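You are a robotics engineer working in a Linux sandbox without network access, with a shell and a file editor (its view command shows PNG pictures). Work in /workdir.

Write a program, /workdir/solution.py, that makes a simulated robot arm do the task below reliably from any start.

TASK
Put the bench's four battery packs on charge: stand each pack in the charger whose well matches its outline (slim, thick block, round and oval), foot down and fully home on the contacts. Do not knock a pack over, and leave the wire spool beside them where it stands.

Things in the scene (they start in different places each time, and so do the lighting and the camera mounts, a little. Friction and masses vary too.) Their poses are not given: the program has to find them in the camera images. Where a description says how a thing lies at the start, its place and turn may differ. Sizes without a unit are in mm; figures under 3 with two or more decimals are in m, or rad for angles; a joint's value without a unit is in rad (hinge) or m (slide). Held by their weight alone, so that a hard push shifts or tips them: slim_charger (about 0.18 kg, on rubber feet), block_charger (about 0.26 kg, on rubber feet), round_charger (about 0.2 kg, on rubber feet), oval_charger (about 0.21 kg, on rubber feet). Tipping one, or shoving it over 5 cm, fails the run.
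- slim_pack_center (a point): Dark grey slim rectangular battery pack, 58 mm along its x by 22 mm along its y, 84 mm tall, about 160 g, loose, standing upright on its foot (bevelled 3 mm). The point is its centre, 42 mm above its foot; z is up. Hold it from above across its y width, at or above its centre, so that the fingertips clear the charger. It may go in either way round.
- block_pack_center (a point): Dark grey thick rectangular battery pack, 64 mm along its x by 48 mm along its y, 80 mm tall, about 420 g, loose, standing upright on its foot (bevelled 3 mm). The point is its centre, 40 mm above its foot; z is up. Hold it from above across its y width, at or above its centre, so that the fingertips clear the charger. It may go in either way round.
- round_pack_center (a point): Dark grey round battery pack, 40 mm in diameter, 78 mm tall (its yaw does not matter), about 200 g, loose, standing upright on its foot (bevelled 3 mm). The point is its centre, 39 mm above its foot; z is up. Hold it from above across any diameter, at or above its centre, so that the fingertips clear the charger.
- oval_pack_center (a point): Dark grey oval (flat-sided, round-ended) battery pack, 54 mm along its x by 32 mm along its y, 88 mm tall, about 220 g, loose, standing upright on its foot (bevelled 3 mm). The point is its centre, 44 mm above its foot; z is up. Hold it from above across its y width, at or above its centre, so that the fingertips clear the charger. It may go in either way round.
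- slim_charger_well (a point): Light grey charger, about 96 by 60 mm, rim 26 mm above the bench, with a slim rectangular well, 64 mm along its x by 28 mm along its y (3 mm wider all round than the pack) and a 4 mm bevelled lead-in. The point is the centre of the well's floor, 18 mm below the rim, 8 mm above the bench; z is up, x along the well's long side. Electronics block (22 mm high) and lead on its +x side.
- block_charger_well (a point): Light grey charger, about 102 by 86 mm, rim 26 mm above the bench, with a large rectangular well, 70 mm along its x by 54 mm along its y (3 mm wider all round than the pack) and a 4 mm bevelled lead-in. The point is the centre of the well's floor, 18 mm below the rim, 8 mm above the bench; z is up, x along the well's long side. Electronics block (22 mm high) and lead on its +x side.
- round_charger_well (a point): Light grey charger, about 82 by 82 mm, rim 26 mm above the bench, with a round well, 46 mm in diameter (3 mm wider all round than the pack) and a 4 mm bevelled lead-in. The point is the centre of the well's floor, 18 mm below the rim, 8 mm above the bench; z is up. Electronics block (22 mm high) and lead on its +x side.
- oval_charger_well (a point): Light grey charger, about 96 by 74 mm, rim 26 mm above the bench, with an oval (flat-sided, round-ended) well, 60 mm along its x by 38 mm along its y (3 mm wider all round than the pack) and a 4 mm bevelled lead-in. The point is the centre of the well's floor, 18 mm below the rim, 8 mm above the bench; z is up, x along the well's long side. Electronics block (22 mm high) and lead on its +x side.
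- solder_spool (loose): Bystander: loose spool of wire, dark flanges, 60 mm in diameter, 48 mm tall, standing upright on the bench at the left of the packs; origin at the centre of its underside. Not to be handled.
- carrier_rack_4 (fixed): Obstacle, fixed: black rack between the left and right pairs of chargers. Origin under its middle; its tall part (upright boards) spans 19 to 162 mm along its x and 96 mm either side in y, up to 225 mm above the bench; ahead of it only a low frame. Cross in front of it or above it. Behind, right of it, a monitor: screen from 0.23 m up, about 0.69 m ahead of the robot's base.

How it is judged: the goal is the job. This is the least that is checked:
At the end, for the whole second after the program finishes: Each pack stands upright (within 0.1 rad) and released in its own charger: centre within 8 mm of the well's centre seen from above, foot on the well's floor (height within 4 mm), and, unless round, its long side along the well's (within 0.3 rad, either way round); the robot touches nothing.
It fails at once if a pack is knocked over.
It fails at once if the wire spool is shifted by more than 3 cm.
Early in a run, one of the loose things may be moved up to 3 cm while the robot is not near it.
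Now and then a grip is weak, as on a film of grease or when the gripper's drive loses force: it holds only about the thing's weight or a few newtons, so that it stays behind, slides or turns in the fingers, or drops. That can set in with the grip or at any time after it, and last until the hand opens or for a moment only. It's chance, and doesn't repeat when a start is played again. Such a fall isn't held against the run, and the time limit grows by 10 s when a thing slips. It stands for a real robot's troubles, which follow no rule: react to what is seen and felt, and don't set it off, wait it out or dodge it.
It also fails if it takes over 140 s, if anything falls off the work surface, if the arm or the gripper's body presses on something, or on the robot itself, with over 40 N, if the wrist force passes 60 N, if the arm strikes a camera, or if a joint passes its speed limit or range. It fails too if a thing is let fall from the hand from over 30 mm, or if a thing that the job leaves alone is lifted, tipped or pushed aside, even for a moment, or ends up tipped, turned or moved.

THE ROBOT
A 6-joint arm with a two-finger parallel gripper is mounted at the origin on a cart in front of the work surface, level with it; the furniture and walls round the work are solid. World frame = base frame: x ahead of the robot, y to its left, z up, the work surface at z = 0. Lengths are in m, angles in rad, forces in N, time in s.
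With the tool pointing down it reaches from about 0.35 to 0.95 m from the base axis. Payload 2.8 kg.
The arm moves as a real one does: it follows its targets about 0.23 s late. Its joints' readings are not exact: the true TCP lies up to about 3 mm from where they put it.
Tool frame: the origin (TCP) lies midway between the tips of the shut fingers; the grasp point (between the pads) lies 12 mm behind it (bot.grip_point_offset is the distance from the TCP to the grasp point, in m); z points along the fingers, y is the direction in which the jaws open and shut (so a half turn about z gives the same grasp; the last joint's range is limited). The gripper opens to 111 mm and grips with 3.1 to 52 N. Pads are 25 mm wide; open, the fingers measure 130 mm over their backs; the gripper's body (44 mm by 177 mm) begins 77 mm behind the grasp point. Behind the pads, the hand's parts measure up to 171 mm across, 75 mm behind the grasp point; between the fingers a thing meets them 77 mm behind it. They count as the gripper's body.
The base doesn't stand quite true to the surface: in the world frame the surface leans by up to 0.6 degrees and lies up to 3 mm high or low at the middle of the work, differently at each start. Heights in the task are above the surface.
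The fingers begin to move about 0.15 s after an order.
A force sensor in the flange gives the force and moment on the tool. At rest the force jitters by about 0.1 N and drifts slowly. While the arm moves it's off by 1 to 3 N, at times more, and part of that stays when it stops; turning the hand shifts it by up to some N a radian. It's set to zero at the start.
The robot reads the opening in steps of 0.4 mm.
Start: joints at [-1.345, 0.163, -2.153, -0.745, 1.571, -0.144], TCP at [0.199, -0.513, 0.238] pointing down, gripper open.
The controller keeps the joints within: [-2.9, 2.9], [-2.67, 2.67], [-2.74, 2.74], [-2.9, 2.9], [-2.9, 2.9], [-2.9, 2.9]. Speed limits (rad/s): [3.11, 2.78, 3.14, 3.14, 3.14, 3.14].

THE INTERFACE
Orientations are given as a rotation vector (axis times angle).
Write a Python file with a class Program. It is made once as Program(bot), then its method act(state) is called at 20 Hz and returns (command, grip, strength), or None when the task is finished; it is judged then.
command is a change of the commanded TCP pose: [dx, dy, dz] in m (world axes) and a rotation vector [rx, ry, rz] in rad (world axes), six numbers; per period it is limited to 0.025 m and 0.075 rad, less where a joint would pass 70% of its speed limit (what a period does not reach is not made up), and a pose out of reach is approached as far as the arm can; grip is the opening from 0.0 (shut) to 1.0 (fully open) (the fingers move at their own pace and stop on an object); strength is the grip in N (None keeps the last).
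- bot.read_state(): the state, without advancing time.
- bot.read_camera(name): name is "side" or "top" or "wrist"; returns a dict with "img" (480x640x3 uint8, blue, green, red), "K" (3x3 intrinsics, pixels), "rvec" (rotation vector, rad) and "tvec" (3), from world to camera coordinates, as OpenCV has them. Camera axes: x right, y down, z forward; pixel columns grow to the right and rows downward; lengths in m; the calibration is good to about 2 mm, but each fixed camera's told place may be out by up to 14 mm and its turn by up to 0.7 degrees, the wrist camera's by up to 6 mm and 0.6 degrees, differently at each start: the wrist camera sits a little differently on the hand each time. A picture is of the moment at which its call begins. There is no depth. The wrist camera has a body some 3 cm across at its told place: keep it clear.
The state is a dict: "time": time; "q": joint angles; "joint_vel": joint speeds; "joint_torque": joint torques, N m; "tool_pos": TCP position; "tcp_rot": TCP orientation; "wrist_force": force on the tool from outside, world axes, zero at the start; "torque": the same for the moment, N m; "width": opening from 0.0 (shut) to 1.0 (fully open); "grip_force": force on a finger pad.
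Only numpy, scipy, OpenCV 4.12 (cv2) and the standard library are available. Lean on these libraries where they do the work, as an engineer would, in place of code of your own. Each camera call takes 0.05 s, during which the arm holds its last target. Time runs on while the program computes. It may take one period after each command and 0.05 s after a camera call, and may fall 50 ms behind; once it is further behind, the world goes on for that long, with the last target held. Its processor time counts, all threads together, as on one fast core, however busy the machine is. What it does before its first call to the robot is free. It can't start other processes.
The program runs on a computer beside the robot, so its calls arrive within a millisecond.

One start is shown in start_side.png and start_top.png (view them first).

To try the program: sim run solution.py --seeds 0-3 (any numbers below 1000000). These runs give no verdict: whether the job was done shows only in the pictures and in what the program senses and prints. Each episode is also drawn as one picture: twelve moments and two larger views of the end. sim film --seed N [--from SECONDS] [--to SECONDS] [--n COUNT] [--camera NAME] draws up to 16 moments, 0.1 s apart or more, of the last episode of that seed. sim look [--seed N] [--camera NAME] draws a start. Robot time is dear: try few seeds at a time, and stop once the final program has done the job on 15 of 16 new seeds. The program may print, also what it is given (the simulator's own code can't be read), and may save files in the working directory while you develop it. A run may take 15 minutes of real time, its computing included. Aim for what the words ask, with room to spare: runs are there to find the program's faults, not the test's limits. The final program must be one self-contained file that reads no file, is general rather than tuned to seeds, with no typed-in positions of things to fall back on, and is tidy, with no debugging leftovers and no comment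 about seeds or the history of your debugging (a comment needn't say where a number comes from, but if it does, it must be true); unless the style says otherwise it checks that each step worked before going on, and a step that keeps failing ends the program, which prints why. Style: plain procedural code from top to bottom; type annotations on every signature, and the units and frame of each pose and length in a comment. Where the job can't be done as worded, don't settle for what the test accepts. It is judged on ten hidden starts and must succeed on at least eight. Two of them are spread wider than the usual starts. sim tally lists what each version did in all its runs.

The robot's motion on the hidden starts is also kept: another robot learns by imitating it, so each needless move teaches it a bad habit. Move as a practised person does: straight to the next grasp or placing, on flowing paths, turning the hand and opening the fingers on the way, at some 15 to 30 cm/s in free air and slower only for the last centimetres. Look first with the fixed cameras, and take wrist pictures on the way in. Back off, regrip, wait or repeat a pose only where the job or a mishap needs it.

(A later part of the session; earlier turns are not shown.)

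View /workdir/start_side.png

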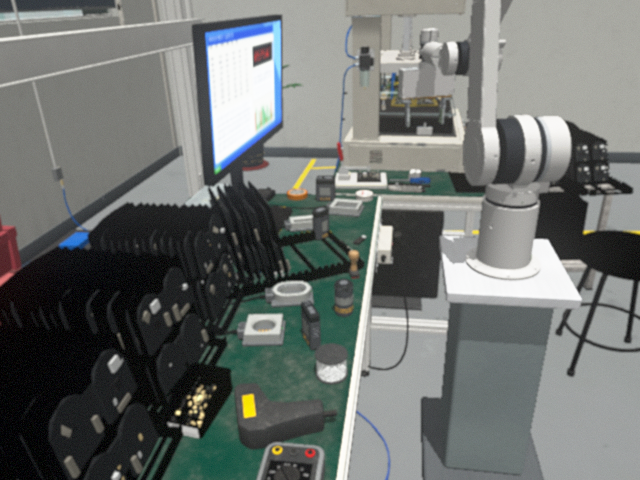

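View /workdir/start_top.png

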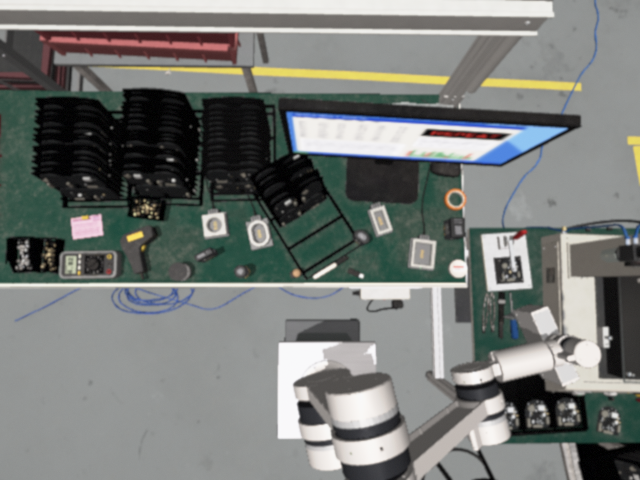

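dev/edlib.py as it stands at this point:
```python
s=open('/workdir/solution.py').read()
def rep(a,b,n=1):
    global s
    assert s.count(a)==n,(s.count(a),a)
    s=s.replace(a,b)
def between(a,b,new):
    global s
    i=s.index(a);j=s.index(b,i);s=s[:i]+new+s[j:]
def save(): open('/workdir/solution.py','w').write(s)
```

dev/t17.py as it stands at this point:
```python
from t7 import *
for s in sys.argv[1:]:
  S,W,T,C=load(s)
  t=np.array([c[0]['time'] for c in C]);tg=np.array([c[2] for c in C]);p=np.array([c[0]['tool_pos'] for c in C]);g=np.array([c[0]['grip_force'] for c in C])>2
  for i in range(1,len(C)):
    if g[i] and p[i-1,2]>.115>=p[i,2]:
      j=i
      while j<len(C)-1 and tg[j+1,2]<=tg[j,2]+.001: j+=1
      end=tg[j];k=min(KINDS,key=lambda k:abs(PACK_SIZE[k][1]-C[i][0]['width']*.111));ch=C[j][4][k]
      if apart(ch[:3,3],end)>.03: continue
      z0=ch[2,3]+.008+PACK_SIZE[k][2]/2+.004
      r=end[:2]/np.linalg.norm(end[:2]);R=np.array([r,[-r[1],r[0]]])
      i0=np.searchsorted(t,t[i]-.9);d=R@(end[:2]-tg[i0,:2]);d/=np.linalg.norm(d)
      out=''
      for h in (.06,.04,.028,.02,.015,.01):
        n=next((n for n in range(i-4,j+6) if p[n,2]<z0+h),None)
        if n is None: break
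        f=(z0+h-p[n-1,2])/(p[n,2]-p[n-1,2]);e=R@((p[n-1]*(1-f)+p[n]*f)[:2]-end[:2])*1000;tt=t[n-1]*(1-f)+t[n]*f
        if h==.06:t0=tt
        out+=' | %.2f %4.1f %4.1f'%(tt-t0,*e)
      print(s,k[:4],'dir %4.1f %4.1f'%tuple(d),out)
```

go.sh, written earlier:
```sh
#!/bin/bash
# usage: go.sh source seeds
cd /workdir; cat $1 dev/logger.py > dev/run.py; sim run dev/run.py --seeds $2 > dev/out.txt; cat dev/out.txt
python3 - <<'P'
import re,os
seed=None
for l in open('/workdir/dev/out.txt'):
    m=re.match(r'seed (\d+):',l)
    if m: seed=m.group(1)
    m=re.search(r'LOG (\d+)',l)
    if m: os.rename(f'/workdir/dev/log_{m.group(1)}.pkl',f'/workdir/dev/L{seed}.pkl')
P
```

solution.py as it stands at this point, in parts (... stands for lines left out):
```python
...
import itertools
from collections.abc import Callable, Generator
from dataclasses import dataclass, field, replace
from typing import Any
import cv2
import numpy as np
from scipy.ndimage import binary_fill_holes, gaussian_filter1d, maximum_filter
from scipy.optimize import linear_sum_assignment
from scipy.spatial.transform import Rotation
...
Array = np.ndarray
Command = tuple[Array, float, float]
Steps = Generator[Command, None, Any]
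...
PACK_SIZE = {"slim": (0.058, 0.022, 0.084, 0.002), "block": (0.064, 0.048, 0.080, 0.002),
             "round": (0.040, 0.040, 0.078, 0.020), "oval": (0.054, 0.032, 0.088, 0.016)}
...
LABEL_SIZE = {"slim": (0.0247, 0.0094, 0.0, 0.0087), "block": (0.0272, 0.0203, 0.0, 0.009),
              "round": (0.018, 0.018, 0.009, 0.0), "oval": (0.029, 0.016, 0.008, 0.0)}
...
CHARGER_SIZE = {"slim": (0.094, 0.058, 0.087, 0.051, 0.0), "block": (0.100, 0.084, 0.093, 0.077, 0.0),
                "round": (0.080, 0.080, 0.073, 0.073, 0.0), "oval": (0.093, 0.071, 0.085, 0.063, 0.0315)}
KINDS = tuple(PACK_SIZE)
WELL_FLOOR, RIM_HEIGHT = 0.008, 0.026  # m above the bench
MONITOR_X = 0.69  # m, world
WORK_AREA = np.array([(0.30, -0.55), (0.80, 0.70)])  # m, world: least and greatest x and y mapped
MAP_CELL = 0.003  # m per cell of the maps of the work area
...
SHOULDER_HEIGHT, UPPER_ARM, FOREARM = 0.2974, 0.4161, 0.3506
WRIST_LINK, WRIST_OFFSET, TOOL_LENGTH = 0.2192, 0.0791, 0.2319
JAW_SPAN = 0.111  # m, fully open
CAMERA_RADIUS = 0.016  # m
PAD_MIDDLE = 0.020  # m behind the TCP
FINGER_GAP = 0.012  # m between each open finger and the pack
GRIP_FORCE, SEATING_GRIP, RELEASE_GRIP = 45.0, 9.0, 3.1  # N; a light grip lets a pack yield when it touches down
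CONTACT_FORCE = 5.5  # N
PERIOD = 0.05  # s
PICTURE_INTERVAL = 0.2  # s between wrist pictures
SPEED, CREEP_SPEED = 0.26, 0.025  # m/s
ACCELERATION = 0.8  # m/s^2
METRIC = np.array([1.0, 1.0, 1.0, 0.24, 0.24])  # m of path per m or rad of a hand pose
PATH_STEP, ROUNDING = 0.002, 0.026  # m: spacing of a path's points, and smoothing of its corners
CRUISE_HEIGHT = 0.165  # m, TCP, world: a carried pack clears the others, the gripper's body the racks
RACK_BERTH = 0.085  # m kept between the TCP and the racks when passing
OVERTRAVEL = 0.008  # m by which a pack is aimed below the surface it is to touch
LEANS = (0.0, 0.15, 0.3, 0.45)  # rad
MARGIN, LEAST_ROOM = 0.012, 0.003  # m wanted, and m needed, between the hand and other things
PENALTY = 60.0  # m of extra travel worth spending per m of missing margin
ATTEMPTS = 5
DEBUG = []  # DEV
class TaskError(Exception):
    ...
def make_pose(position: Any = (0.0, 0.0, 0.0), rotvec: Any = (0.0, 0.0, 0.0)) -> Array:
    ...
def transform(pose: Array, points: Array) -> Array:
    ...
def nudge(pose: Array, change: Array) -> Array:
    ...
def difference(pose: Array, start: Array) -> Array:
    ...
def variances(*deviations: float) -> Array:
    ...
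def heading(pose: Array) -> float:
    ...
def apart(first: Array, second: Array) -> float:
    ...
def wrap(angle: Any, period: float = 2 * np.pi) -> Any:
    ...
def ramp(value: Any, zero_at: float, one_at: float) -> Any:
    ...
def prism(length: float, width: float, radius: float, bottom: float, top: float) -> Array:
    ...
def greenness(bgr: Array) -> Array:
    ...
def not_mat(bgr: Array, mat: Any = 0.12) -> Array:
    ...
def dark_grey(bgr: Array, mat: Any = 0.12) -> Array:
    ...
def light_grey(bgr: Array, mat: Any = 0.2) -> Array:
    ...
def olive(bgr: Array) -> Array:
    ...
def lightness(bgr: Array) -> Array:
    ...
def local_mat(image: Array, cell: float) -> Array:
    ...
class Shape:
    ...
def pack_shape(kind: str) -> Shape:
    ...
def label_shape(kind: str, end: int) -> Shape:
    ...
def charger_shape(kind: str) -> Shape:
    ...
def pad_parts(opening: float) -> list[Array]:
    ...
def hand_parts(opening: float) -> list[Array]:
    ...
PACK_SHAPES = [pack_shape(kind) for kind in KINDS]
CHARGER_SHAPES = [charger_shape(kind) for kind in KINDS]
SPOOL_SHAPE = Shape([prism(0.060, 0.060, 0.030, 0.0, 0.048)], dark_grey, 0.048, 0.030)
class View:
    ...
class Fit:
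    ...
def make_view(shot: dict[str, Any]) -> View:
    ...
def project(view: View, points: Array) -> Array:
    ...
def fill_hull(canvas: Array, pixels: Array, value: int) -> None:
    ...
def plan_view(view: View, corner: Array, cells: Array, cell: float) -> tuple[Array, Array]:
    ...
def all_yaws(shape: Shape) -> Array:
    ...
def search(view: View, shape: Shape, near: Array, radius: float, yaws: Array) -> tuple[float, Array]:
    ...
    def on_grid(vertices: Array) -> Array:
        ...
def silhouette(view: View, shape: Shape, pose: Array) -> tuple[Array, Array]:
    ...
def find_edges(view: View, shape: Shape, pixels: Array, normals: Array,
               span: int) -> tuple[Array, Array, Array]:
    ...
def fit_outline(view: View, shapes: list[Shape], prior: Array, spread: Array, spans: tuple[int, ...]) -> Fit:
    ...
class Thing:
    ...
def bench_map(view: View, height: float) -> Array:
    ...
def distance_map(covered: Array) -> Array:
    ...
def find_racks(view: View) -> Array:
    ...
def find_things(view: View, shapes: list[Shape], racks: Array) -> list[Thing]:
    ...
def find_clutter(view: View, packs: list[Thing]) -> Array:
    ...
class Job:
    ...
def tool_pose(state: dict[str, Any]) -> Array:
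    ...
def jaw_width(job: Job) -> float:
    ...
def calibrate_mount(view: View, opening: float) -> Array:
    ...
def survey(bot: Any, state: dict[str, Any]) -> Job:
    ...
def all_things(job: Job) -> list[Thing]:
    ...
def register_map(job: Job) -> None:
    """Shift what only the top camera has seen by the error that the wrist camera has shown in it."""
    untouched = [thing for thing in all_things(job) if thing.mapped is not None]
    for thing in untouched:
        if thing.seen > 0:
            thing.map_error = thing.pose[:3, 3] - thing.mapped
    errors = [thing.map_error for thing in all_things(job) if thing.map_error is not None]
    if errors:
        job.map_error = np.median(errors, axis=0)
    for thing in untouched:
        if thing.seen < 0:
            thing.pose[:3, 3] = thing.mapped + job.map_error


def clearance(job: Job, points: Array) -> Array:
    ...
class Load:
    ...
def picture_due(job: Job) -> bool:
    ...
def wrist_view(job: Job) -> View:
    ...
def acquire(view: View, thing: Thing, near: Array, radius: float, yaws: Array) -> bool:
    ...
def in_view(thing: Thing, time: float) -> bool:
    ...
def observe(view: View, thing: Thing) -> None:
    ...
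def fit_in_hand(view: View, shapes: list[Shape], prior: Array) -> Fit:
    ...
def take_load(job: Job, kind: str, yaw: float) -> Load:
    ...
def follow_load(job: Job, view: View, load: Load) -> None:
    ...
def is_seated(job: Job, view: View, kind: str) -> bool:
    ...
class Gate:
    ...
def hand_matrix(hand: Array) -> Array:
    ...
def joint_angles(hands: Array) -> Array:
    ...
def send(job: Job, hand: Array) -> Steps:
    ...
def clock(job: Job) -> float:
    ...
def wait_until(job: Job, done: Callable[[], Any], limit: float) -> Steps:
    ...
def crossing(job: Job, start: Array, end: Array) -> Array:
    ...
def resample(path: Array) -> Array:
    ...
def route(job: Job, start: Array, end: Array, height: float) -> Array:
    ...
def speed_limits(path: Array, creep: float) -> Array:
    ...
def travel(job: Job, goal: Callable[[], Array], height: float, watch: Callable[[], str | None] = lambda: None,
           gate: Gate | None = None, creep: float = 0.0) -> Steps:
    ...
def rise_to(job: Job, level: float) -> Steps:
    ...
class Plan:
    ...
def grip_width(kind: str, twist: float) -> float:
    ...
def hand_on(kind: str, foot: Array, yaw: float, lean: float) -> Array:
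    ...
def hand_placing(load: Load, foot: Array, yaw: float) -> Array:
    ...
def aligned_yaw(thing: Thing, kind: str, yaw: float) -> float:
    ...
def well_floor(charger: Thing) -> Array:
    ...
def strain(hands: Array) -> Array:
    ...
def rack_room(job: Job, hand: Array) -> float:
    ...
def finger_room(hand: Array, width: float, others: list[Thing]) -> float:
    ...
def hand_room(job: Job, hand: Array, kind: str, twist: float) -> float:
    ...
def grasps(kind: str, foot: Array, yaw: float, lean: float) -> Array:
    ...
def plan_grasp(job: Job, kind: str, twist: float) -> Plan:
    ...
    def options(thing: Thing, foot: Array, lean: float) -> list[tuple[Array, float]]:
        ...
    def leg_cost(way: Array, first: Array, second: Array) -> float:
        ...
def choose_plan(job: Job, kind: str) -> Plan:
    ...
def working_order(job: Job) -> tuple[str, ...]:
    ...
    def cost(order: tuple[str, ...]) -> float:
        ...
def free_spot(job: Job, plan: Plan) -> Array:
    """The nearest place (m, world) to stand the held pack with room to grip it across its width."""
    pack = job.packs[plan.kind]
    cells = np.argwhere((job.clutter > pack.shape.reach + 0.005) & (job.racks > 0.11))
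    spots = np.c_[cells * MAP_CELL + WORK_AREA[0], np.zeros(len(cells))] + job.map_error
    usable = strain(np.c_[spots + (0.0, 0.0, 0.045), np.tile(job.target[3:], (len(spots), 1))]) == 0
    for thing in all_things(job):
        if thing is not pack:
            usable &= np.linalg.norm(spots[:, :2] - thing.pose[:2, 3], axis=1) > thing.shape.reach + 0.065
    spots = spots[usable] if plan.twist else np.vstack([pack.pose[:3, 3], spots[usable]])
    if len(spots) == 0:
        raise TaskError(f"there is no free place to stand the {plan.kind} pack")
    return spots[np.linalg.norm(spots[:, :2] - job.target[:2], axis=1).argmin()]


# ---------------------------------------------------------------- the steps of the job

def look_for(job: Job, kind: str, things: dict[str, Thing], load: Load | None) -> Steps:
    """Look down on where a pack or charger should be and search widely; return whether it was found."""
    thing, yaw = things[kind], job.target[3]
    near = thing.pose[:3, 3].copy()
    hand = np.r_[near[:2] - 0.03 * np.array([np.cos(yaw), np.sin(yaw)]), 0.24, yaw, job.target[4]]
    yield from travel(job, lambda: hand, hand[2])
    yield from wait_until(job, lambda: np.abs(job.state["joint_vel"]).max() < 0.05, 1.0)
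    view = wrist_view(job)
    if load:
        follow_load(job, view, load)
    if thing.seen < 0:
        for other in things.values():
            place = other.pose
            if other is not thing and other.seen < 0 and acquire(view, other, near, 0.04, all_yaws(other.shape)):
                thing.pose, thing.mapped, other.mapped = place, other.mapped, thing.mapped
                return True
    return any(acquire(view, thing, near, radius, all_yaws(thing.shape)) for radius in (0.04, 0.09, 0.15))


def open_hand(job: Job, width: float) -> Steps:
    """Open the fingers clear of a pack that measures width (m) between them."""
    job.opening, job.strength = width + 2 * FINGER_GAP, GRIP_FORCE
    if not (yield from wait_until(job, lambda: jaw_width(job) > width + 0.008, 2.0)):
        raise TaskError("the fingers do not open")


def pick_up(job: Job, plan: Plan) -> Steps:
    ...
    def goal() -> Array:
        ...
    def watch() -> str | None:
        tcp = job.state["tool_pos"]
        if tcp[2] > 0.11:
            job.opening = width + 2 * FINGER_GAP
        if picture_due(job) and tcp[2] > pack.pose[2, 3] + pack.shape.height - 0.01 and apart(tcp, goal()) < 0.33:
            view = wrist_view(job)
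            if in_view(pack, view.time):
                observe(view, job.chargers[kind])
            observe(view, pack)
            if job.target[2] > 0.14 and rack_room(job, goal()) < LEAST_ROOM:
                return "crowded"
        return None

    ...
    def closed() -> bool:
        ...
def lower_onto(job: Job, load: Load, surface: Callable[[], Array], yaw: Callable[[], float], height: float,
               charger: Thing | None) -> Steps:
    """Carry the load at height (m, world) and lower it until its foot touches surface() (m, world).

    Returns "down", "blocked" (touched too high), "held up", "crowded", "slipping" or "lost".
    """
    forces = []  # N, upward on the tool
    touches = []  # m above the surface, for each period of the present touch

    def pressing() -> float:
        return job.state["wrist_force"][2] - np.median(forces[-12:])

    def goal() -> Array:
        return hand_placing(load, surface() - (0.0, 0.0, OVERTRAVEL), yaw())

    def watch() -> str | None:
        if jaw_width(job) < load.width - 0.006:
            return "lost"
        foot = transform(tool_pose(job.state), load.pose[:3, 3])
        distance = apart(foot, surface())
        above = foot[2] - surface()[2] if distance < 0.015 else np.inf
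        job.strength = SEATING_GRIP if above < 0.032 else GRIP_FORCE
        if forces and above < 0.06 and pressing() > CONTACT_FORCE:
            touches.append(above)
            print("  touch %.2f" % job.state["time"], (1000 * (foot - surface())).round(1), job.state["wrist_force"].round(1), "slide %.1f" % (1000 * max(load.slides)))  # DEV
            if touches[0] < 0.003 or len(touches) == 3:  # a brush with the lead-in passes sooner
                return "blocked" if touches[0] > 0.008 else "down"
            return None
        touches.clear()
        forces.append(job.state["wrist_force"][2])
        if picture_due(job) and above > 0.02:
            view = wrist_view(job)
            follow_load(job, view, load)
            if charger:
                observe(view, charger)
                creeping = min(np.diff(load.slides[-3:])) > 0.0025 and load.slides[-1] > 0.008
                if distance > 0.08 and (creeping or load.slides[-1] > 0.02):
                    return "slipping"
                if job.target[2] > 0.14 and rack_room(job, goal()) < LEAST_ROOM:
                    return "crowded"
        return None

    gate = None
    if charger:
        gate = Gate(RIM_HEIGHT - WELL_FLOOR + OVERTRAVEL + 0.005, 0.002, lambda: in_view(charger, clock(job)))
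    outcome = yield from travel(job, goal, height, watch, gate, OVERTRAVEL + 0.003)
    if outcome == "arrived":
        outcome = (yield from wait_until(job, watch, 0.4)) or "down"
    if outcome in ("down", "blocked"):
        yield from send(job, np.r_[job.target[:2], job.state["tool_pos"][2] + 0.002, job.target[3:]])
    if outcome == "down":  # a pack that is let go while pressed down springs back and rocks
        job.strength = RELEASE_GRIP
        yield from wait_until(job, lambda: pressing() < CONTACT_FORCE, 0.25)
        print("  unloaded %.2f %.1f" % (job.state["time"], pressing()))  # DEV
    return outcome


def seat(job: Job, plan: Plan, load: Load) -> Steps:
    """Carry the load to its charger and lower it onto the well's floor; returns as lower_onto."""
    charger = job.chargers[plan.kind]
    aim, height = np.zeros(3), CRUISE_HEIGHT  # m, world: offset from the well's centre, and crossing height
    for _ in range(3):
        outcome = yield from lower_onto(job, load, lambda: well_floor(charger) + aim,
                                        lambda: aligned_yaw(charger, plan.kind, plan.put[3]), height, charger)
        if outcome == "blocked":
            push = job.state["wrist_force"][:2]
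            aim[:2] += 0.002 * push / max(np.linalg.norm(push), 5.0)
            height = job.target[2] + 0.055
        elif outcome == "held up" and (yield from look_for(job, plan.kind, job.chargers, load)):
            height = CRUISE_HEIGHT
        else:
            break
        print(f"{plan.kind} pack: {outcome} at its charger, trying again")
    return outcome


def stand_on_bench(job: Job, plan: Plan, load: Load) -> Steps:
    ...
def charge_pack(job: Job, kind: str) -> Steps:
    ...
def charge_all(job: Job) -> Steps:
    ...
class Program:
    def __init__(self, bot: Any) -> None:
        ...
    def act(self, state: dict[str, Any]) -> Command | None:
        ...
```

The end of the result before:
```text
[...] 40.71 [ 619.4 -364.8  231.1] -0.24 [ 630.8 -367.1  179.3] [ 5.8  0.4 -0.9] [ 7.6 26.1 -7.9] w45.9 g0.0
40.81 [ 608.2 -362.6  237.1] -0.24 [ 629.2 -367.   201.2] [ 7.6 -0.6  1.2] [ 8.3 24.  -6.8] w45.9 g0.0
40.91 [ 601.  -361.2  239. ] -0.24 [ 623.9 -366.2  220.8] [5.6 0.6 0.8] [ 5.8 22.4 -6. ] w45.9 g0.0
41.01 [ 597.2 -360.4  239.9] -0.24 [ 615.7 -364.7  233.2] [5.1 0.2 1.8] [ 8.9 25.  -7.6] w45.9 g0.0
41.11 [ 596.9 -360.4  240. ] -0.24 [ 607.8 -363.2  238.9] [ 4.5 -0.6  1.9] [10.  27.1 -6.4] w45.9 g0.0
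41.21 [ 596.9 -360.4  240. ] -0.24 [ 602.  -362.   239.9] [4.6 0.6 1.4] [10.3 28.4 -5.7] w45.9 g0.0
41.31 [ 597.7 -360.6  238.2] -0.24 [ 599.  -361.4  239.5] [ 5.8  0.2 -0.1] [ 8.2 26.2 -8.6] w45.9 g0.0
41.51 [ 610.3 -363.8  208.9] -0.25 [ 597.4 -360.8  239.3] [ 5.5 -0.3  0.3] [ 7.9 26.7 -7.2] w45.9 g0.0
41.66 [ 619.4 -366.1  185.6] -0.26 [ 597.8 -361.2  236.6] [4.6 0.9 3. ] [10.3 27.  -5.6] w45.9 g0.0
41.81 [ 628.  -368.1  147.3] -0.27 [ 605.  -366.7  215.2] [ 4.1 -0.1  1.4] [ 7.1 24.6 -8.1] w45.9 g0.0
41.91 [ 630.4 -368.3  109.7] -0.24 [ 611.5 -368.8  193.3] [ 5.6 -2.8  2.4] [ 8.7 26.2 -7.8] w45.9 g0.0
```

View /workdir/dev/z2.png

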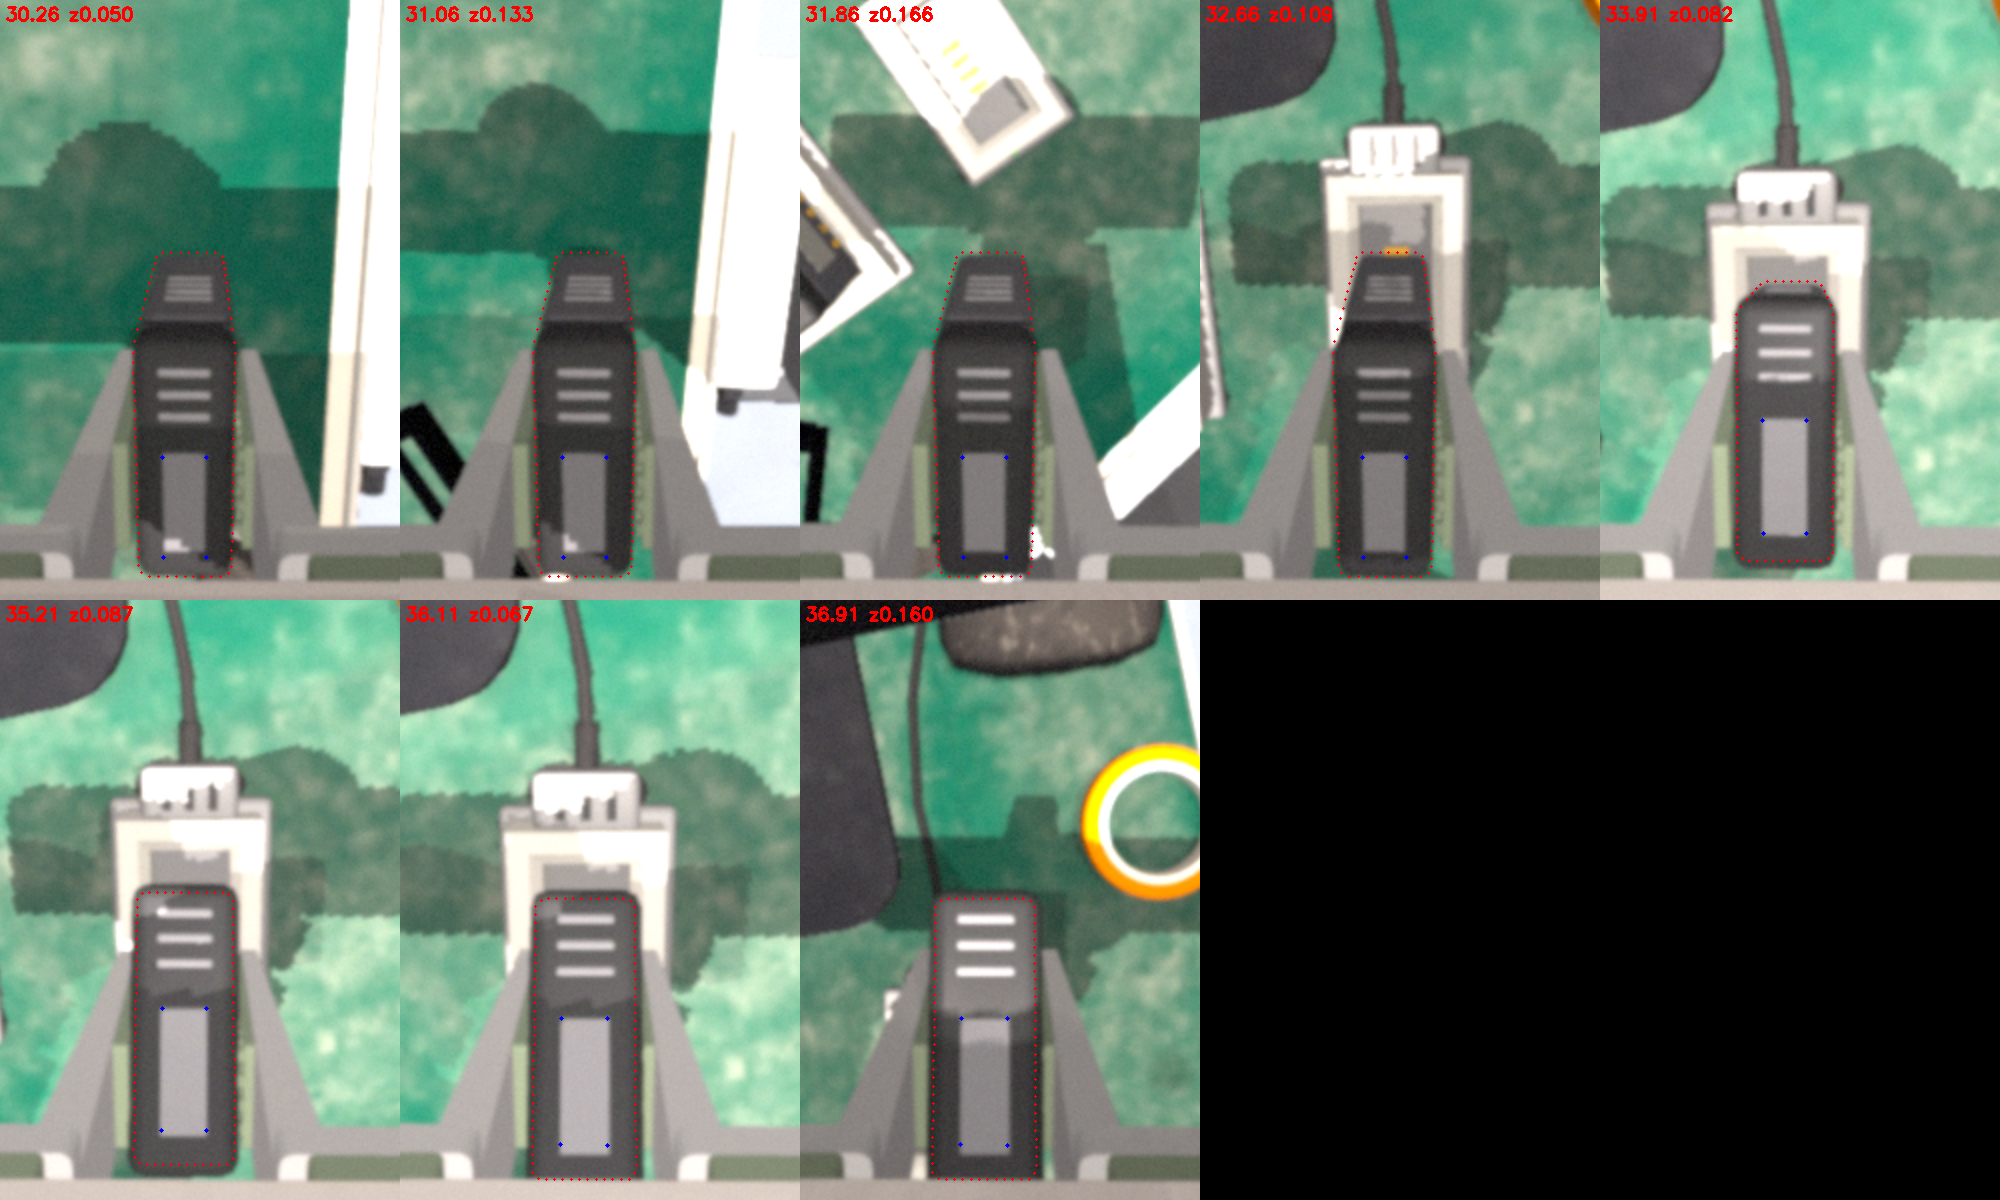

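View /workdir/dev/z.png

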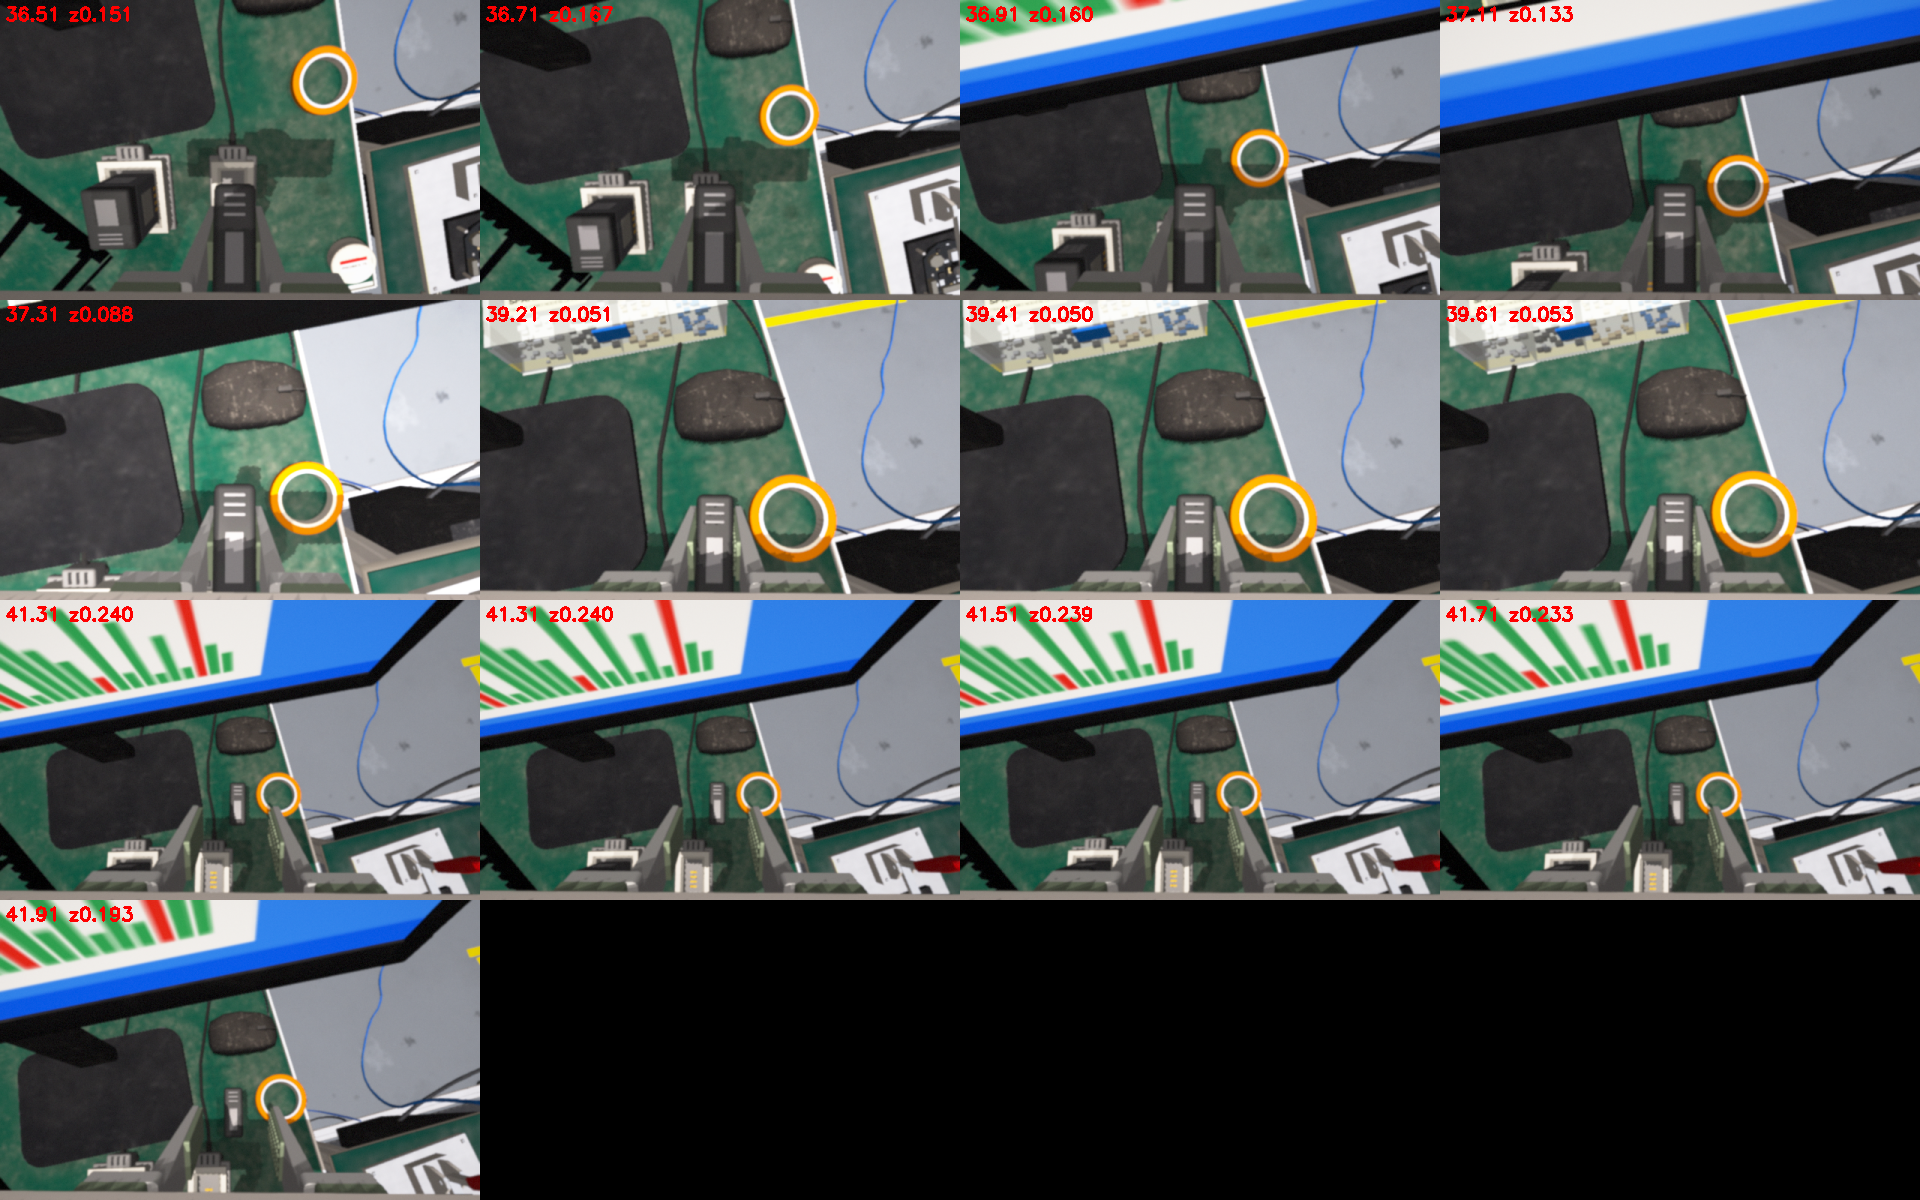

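```bash
cd /workdir && cat > dev/ed4.py <<'E'
from edlib import *
rep("job.opening, job.strength = width + 2 * FINGER_GAP, GRIP_FORCE","job.opening = width + 2 * FINGER_GAP")
rep("if job.target[2] > 0.14 and rack_room","if rack_room",2)
rep('''== 0
    for thing in all_things(job):''','''== 0
    usable &= spots[:, 0] < MONITOR_X - 0.13
    for thing in all_things(job):''')
between('def look_for','    if thing.seen < 0:','''def look_for(job: Job, kind: str, things: dict[str, Thing], load: Load | None) -> Steps:
    """Search for a pack or charger around where it should be; return whether it was found."""
    thing, yaw = things[kind], job.target[3]
    near = thing.pose[:3, 3].copy()

    def picture() -> View:
        view = wrist_view(job)
        if load:
            follow_load(job, view, load)
        return view

    if thing.seen > 0 and job.state["tool_pos"][2] > 0.12:
        if acquire(picture(), thing, near, 0.03, all_yaws(thing.shape)):
            return True
    hand = np.r_[near[:2] - 0.03 * np.array([np.cos(yaw), np.sin(yaw)]), 0.24, yaw, job.target[4]]
    yield from travel(job, lambda: hand, hand[2])
    yield from wait_until(job, lambda: np.abs(job.state["joint_vel"]).max() < 0.05, 1.0)
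    view = picture()
''')
rep('''    touches = []  # m above the surface, for each period of the present touch
''','''    touches = []  # m above the surface, for each period of the present touch
    grips = [0.0]  # N on a pad
''')
rep('''        if picture_due(job) and above > 0.02:
''','''        grips.append(job.state["grip_force"])
        on_the_way = charger is not None and distance > 0.08
        if on_the_way and max(grips[-2:]) < 0.4 * max(grips):
            return "slipping"
        if picture_due(job) and above > 0.02:
''')
rep("if distance > 0.08 and (creeping","if on_the_way and (creeping")
rep('''    if outcome in ("down", "blocked"):
        yield from send(job, np.r_[job.target[:2], job.state["tool_pos"][2] + 0.002, job.target[3:]])
''','''    level = job.state["tool_pos"][2] + 0.002  # m, world: the arm lags, so its target is called back
    if outcome in ("down", "blocked", "slipping") or level > job.target[2]:
        yield from send(job, np.r_[job.target[:2], level, job.target[3:]])
''')
between('''    aim, height = np.zeros(3)''','''        elif outcome == "held up" and''','''    height = CRUISE_HEIGHT  # m, world
    for _ in range(3):
        outcome = yield from lower_onto(job, load, lambda: well_floor(charger),
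                                        lambda: aligned_yaw(charger, plan.kind, plan.put[3]), height, charger)
        if outcome == "blocked":
            height = job.target[2] + 0.055
''')
save()
E
cd dev; python3 ed4.py; cd ..; sed -n '/^def lower_onto/,/^def stand_on/p' solution.py; dev/go.sh solution.py 12-15 | grep -v "waited 0.00\|LOG"; python3 dev/t17.py 12 13 14 15
```

```text
def lower_onto(job: Job, load: Load, surface: Callable[[], Array], yaw: Callable[[], float], height: float,
               charger: Thing | None) -> Steps:
    """Carry the load at height (m, world) and lower it until its foot touches surface() (m, world).

    Returns "down", "blocked" (touched too high), "held up", "crowded", "slipping" or "lost".
    """
    forces = []  # N, upward on the tool
    touches = []  # m above the surface, for each period of the present touch
    grips = [0.0]  # N on a pad

    def pressing() -> float:
        return job.state["wrist_force"][2] - np.median(forces[-12:])

    def goal() -> Array:
        return hand_placing(load, surface() - (0.0, 0.0, OVERTRAVEL), yaw())

    def watch() -> str | None:
        if jaw_width(job) < load.width - 0.006:
            return "lost"
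        foot = transform(tool_pose(job.state), load.pose[:3, 3])
        distance = apart(foot, surface())
        above = foot[2] - surface()[2] if distance < 0.015 else np.inf
        job.strength = SEATING_GRIP if above < 0.032 else GRIP_FORCE
        if forces and above < 0.06 and pressing() > CONTACT_FORCE:
            touches.append(above)
            print("  touch %.2f" % job.state["time"], (1000 * (foot - surface())).round(1), job.state["wrist_force"].round(1), "slide %.1f" % (1000 * max(load.slides)))  # DEV
            if touches[0] < 0.003 or len(touches) == 3:  # a brush with the lead-in passes sooner
                return "blocked" if touches[0] > 0.008 else "down"
            return None
        touches.clear()
        forces.append(job.state["wrist_force"][2])
        grips.append(job.state["grip_force"])
        on_the_way = charger is not None and distance > 0.08
        if on_the_way and max(grips[-2:]) < 0.4 * max(grips):
            return "slipping"
        if picture_due(job) and above > 0.02:
            view = wrist_view(job)
            follow_load(job, view, load)
            if charger:
                observe(view, charger)
                creeping = min(np.diff(load.slides[-3:])) > 0.0025 and load.slides[-1] > 0.008
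                if on_the_way and (creeping or load.slides[-1] > 0.02):
                    return "slipping"
                if rack_room(job, goal()) < LEAST_ROOM:
                    return "crowded"
        return None

    gate = None
    if charger:
        gate = Gate(RIM_HEIGHT - WELL_FLOOR + OVERTRAVEL + 0.005, 0.002, lambda: in_view(charger, clock(job)))
    outcome = yield from travel(job, goal, height, watch, gate, OVERTRAVEL + 0.003)
    if outcome == "arrived":
        outcome = (yield from wait_until(job, watch, 0.4)) or "down"
    level = job.state["tool_pos"][2] + 0.002  # m, world: the arm lags, so its target is called back
    if outcome in ("down", "blocked", "slipping") or level > job.target[2]:
        yield from send(job, np.r_[job.target[:2], level, job.target[3:]])
    if outcome == "down":  # a pack that is let go while pressed down springs back and rocks
        job.strength = RELEASE_GRIP
        yield from wait_until(job, lambda: pressing() < CONTACT_FORCE, 0.25)
        print("  unloaded %.2f %.1f" % (job.state["time"], pressing()))  # DEV
    return outcome


def seat(job: Job, plan: Plan, load: Load) -> Steps:
    """Carry the load to its charger and lower it onto the well's floor; returns as lower_onto."""
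    charger = job.chargers[plan.kind]
    height = CRUISE_HEIGHT  # m, world
    for _ in range(3):
        outcome = yield from lower_onto(job, load, lambda: well_floor(charger),
                                        lambda: aligned_yaw(charger, plan.kind, plan.put[3]), height, charger)
        if outcome == "blocked":
            height = job.target[2] + 0.055
        elif outcome == "held up" and (yield from look_for(job, plan.kind, job.chargers, load)):
            height = CRUISE_HEIGHT
        else:
            break
        print(f"{plan.kind} pack: {outcome} at its charger, trying again")
    return outcome


def stand_on_bench(job: Job, plan: Plan, load: Load) -> Steps:
seed 12: stopped at 22.37 s: the arm or the gripper's body pressed on something with over 40 N (gripper body/arm wrist3 on carrier_rack_4_c0) (22.37 s, 0.75 s of it while the program computed)
  peaks (forces smoothed over 0.04 s; joint_speed as a share of its limit): {'wrist_N': 41.6, 'joint_speed': 0.35}
  printed:
    round 0.0 [ 0.378 -0.268  0.041 -1.047  0.   ] [ 0.519 -0.346  0.049 -1.047  0.   ] 0.58
      gripped 3.55 w39.1 f45.2 [ 0.9 -0.3  2. ] z 0.0019
      touch 6.35 [ 0.1 -0.6 -0.4] [-3.1  0.2  7.1] slide 0.0
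        waited 0.10
      unloaded 6.65 3.6
      seated? [-0.7  0.3  0.3] 1.0 1.0
    slim 0.0 [ 0.469 -0.11   0.047  0.524  0.   ] [0.523 0.412 0.055 0.262 0.   ] 1.0
      gripped 10.50 w22.0 f45.0 [ 0.8 -0.9  2. ] z 0.0054
      touch 14.60 [-0.  -0.2  2.1] [-5.3 -3.  14.4] slide 0.0
        waited 0.10
      unloaded 14.75 4.9
      seated? [-0.8  0.2 -0.2] 1.0 0.73
    block 0.0 [0.395 0.299 0.045 1.309 0.   ] [0.543 0.271 0.053 0.262 0.   ] 0.96
      gripped 18.15 w47.9 f45.0 [0.5 0.2 1.9] z 0.0025
    block pack: crowded, standing it on the bench for a new grip
      touch 18.95 [-0.8 -0.8 -0.2] [-3.6 -0.9 18.2] slide 0.0
      unloaded 19.15 1.3
    block 0.0 [0.39  0.302 0.045 1.367 0.15 ] [0.563 0.28  0.051 0.306 0.15 ] 0.83
      gripped 20.30 w47.9 f45.0 [ 1.  -0.1  2. ] z 0.0025
seed 13: ran (42.88 s, 0.73 s of it while the program computed)
  peaks (forces smoothed over 0.04 s; joint_speed as a share of its limit): {'wrist_N': 32.5, 'joint_speed': 0.38}
  printed:
    oval 0.0 [ 0.408 -0.277  0.046 -2.094  0.   ] [0.498 0.458 0.054 0.    0.   ] 1.32
      gripped 3.83 w31.9 f45.0 [ 0.7 -1.1  2. ] z 0.003
        waited 0.20
      touch 9.53 [ 1.  0. -2.] [ 1.2 -9.9 14. ] slide 0.0
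      unloaded 9.83 5.1
      seated? [ 0.9 -1.1 -1.2] 1.0 0.95
    block 1.5707963267948966 [0.472 0.088 0.047 0.524 0.15 ] [0.472 0.088 0.047 0.524 0.15 ] 0.54
      gripped 13.48 w63.9 f45.0 [0.6 0.2 2.3] z 0.0047
    block pack: in a tight spot, standing it on the bench for a new grip
      touch 14.18 [11.4  7.9  0.1] [ 4.5  2.1 33.7] slide 0.0
      unloaded 14.23 4.8
    block 0.0 [ 0.463  0.079  0.047 -1.087  0.   ] [0.427 0.287 0.055 0.347 0.   ] 0.95
      gripped 17.43 w47.9 f45.0 [ 0.8 -0.6  2.3] z 0.0049
      touch 21.03 [-0.  -0.4  1.5] [ -2.  -11.3  14.6] slide 0.0
        waited 0.30
      unloaded 21.28 0.9
      seated? [-2.3 -1.1 -0.8] 1.0 1.0
    slim 1.5707963267948966 [0.51  0.226 0.049 1.833 0.   ] [0.51  0.226 0.049 1.833 0.   ] 0.46
      gripped 24.78 w57.9 f45.0 [ 0.4 -0.   1.9] z 0.0046
    slim pack: in a tight spot, standing it on the bench for a new grip
      touch 26.93 [ 1.4 -0.1  0.5] [ 4.4 -1.1 16.1] slide 1.8
      unloaded 27.08 2.4
    slim 0.0 [0.43  0.157 0.049 0.14  0.   ] [ 0.495 -0.382  0.057  0.262  0.   ] 0.93
      gripped 30.23 w22.0 f44.8 [ 0.8 -1.   2.2] z 0.0048
        waited 0.20
      touch 34.68 [ 1.2 -1.6 -0.4] [-1.7 -0.5 14.5] slide 5.3
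      unloaded 34.83 3.8
      seated? [-0.2 -1.  -1.3] 1.0 1.0
    round 0.0 [ 0.501 -0.274  0.045  0.     0.   ] [ 0.465 -0.172  0.053  0.     0.   ] 0.23
      gripped 37.83 w39.1 f45.3 [ 0.7 -0.8  2.2] z 0.0017
      touch 40.23 [ 0.3 -0.5 -0. ] [-0.5 -0.1 14. ] slide 0.0
      unloaded 40.43 1.2
      seated? [-1.1 -0.1 -0.2] 1.0 1.0
    All four packs are on charge.
seed 14: ran (32.42 s, 0.72 s of it while the program computed)
  peaks (forces smoothed over 0.04 s; joint_speed as a share of its limit): {'wrist_N': 17.81, 'joint_speed': 0.39}
  printed:
    slim 0.0 [ 0.42  -0.325  0.044 -1.571  0.   ] [ 0.531 -0.163  0.052  0.262  0.   ] 0.86
      gripped 3.52 w22.0 f45.0 [ 0.7 -0.8  2. ] z 0.0027
      touch 7.12 [ 0.9 -1.  -1.8] [-6.   2.7 16. ] slide 0.0
      unloaded 7.33 3.5
      seated? [-4.1  0.3  2.9] 0.92 0.55
    oval 0.0 [ 0.376 -0.214  0.05  -1.309  0.   ] [0.529 0.44  0.058 0.    0.   ] 1.13
      gripped 10.97 w31.9 f45.0 [ 1.1 -0.3  2.1] z 0.0036
        waited 0.20
      touch 16.23 [ 0.5 -0.  -4. ] [-3.6 -2.   9.7] slide 0.0
      unloaded 16.52 7.0
      seated? [ 0.7  0.  -3.5] 1.0 0.89
    round 0.0 [0.418 0.365 0.045 0.    0.15 ] [0.529 0.269 0.053 0.    0.15 ] 0.44
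      gripped 19.43 w39.1 f45.3 [0.4 0.4 2.3] z 0.0025
      touch 22.07 [-0.2 -0.5  3.4] [-2.2 -1.9 15.2] slide 0.0
      touch 22.12 [ 1.3 -0.1  3.3] [-2.8 -3.  15.2] slide 0.0
      touch 22.18 [2.3 0.1 2.9] [-3.1 -3.2 16.9] slide 0.0
        waited 0.15
      unloaded 22.38 5.4
      seated? [-5.3 -0.6  1. ] 1.0 1.0
    block 0.0 [ 0.408  0.25   0.045 -0.262  0.   ] [ 0.523 -0.302  0.053  0.262  0.   ] 0.74
      gripped 25.18 w47.9 f45.0 [ 1.3 -0.4  2.4] z 0.0022
      touch 29.73 [ 0.3 -0.5  0.7] [-3.7  9.6 11.2] slide 4.0
        waited 0.30
      unloaded 30.02 0.0
      seated? [-0.3 -0.1 -0. ] 1.0 1.0
    All four packs are on charge.
seed 15: ran (34.29 s, 0.74 s of it while the program computed)
  peaks (forces smoothed over 0.04 s; joint_speed as a share of its limit): {'wrist_N': 20.08, 'joint_speed': 0.37}
  printed:
    oval 0.0 [ 0.375 -0.284  0.046 -1.571  0.   ] [ 0.51   0.458  0.054 -0.262  0.   ] 1.19
      gripped 3.64 w31.9 f45.0 [ 0.9 -0.6  2.3] z -0.0025
      touch 8.69 [ 0.6  0.7 -0.8] [-9.2 -4.1 15.1] slide 0.0
      unloaded 8.84 5.2
      seated? [ 1.  -0.2  0.6] 1.0 0.9
    block 0.0 [ 0.4    0.319  0.043 -1.047  0.   ] [ 0.519 -0.118  0.051  0.262  0.   ] 0.83
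      gripped 11.99 w47.9 f44.9 [-0.2 -0.4  2.1] z -0.0009
      touch 15.99 [ 0.1 -0.8 -4.9] [-8.5 -1.   3.7] slide 0.0
      unloaded 16.29 0.2
      seated? [ 0.8 -0.8 -2.5] 1.0 0.68
    round 0.0 [ 0.478 -0.23   0.041  0.     0.   ] [0.502 0.238 0.049 0.    0.   ] 0.6
      gripped 19.09 w39.1 f45.3 [ 0.  -1.2  2.3] z -0.0039
      touch 23.24 [ 2.1 -0.7 -2.6] [-11.3  -5.1  19.1] slide 0.0
      unloaded 23.39 5.3
      seated? [-0.5 -1.4 -1.1] 1.0 1.0
    slim 0.0 [0.415 0.217 0.044 1.571 0.   ] [ 0.546 -0.344  0.052  0.262  0.   ] 1.06
      gripped 26.79 w22.0 f44.9 [ 0.  -0.4  1.9] z 0.0015
        waited 0.10
      touch 31.54 [ 0.9 -1.2 -3.5] [-4.1  0.3 11.4] slide 0.0
      unloaded 31.84 5.0
      seated? [ 2.  -0.5 -3. ] 1.0 0.81
    All four packs are on charge.
seed 12 drawn, picture: /workdir/pics/film_38_12.png
seed 13 drawn, picture: /workdir/pics/film_38_13.png
seed 14 drawn, picture: /workdir/pics/film_38_14.png
seed 15 drawn, picture: /workdir/pics/film_38_15.png
4 run
12 roun dir  1.0  0.1  | 0.00 -7.5 -1.3 | 0.14 -5.9 -1.0 | 0.41 -1.3 -0.5 | 0.64  0.6 -0.3 | 0.71  0.3 -0.3 | 0.77 -0.2 -0.2
12 slim dir  0.8  0.6  | 0.00 -7.8 -0.2 | 0.15 -5.6  0.4 | 0.44 -0.6 -0.2 | 0.65  0.7 -0.3 | 0.72  0.4 -0.3 | 0.78 -0.0 -0.3
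13 oval dir  0.8  0.7  | 0.00 -8.5 -2.8 | 0.13 -7.0 -1.2 | 0.40 -1.6 -1.0 | 0.72  0.5 -0.6 | 0.79  0.4 -0.5 | 0.86 -0.0 -0.4
13 bloc dir  0.4  0.9  | 0.00 -1.1 -8.8 | 0.15 -1.4 -6.9 | 0.47  0.5 -2.6 | 0.79  1.3 -0.9 | 0.85  0.4 -0.7 | 0.91 -0.3 -0.5
13 slim dir  0.7 -0.7  | 0.00 -5.4  7.5 | 0.19 -2.8  4.9 | 0.71  0.9 -0.1 | 0.83  1.2 -0.3 | 0.90  0.7 -0.3 | 0.98  0.3 -0.3
13 roun dir -0.6  0.8  | 0.00  2.7 -3.4 | 0.14  0.2 -2.2 | 0.34  1.3 -1.4 | 0.45  1.4 -1.1 | 0.50  1.0 -0.9 | 0.56  0.3 -0.7
14 slim dir  0.3  1.0  | 0.00 -0.3 -2.5 | 0.14 -0.6 -1.0 | 0.25  0.2 -0.8 | 0.32 -0.2 -0.6 | 0.37 -0.1 -0.6 | 0.44 -0.0 -0.6
14 oval dir  0.8  0.5  | 0.00 -9.4 -8.1 | 0.15 -6.3 -6.2 | 0.40 -1.8 -2.0 | 0.75  0.4 -0.7 | 0.81  0.2 -0.6 | 0.88 -0.2 -0.5
14 roun dir  0.4 -0.9  | 0.00 -3.7  3.7 | 0.13 -4.5  2.6 | 0.39 -1.1  0.8 | 0.68  0.6 -0.3 | 0.75  0.2 -0.3 | 0.81 -0.3 -0.3
14 bloc dir  0.7 -0.7  | 0.00 -6.9  8.1 | 0.18 -4.2  6.1 | 0.72  0.4 -0.3 | 0.90  1.1 -0.5 | 0.96  0.6 -0.4 | 1.03  0.1 -0.4
15 oval dir  0.8  0.6  | 0.00 -4.2 -0.0 | 0.15 -2.1  0.9 | 0.37  1.3  0.3 | 0.49  2.3  0.2 | 0.55  2.2  0.2 | 0.62  1.9  0.2
15 bloc dir  0.5 -0.9  | 0.00 -0.3  0.4 | 0.14  1.0 -0.8 | 0.24  1.0 -0.9 | 0.31  0.9 -0.9 | 0.36  0.7 -0.9 | 0.42  0.4 -0.8
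15 roun dir  1.0  0.3  | 0.00 -3.6 -1.5 | 0.16 -1.4 -1.8 | 0.43  1.1 -1.9 | 0.56  1.3 -1.8 | 0.63  1.2 -1.8 | 0.71  0.9 -1.7
15 slim dir  0.7 -0.7  | 0.00 -4.3  4.7 | 0.16 -2.0  3.5 | 0.45  0.7 -0.0 | 0.65  1.7 -0.7 | 0.71  1.5 -0.6 | 0.78  1.0 -0.6
```

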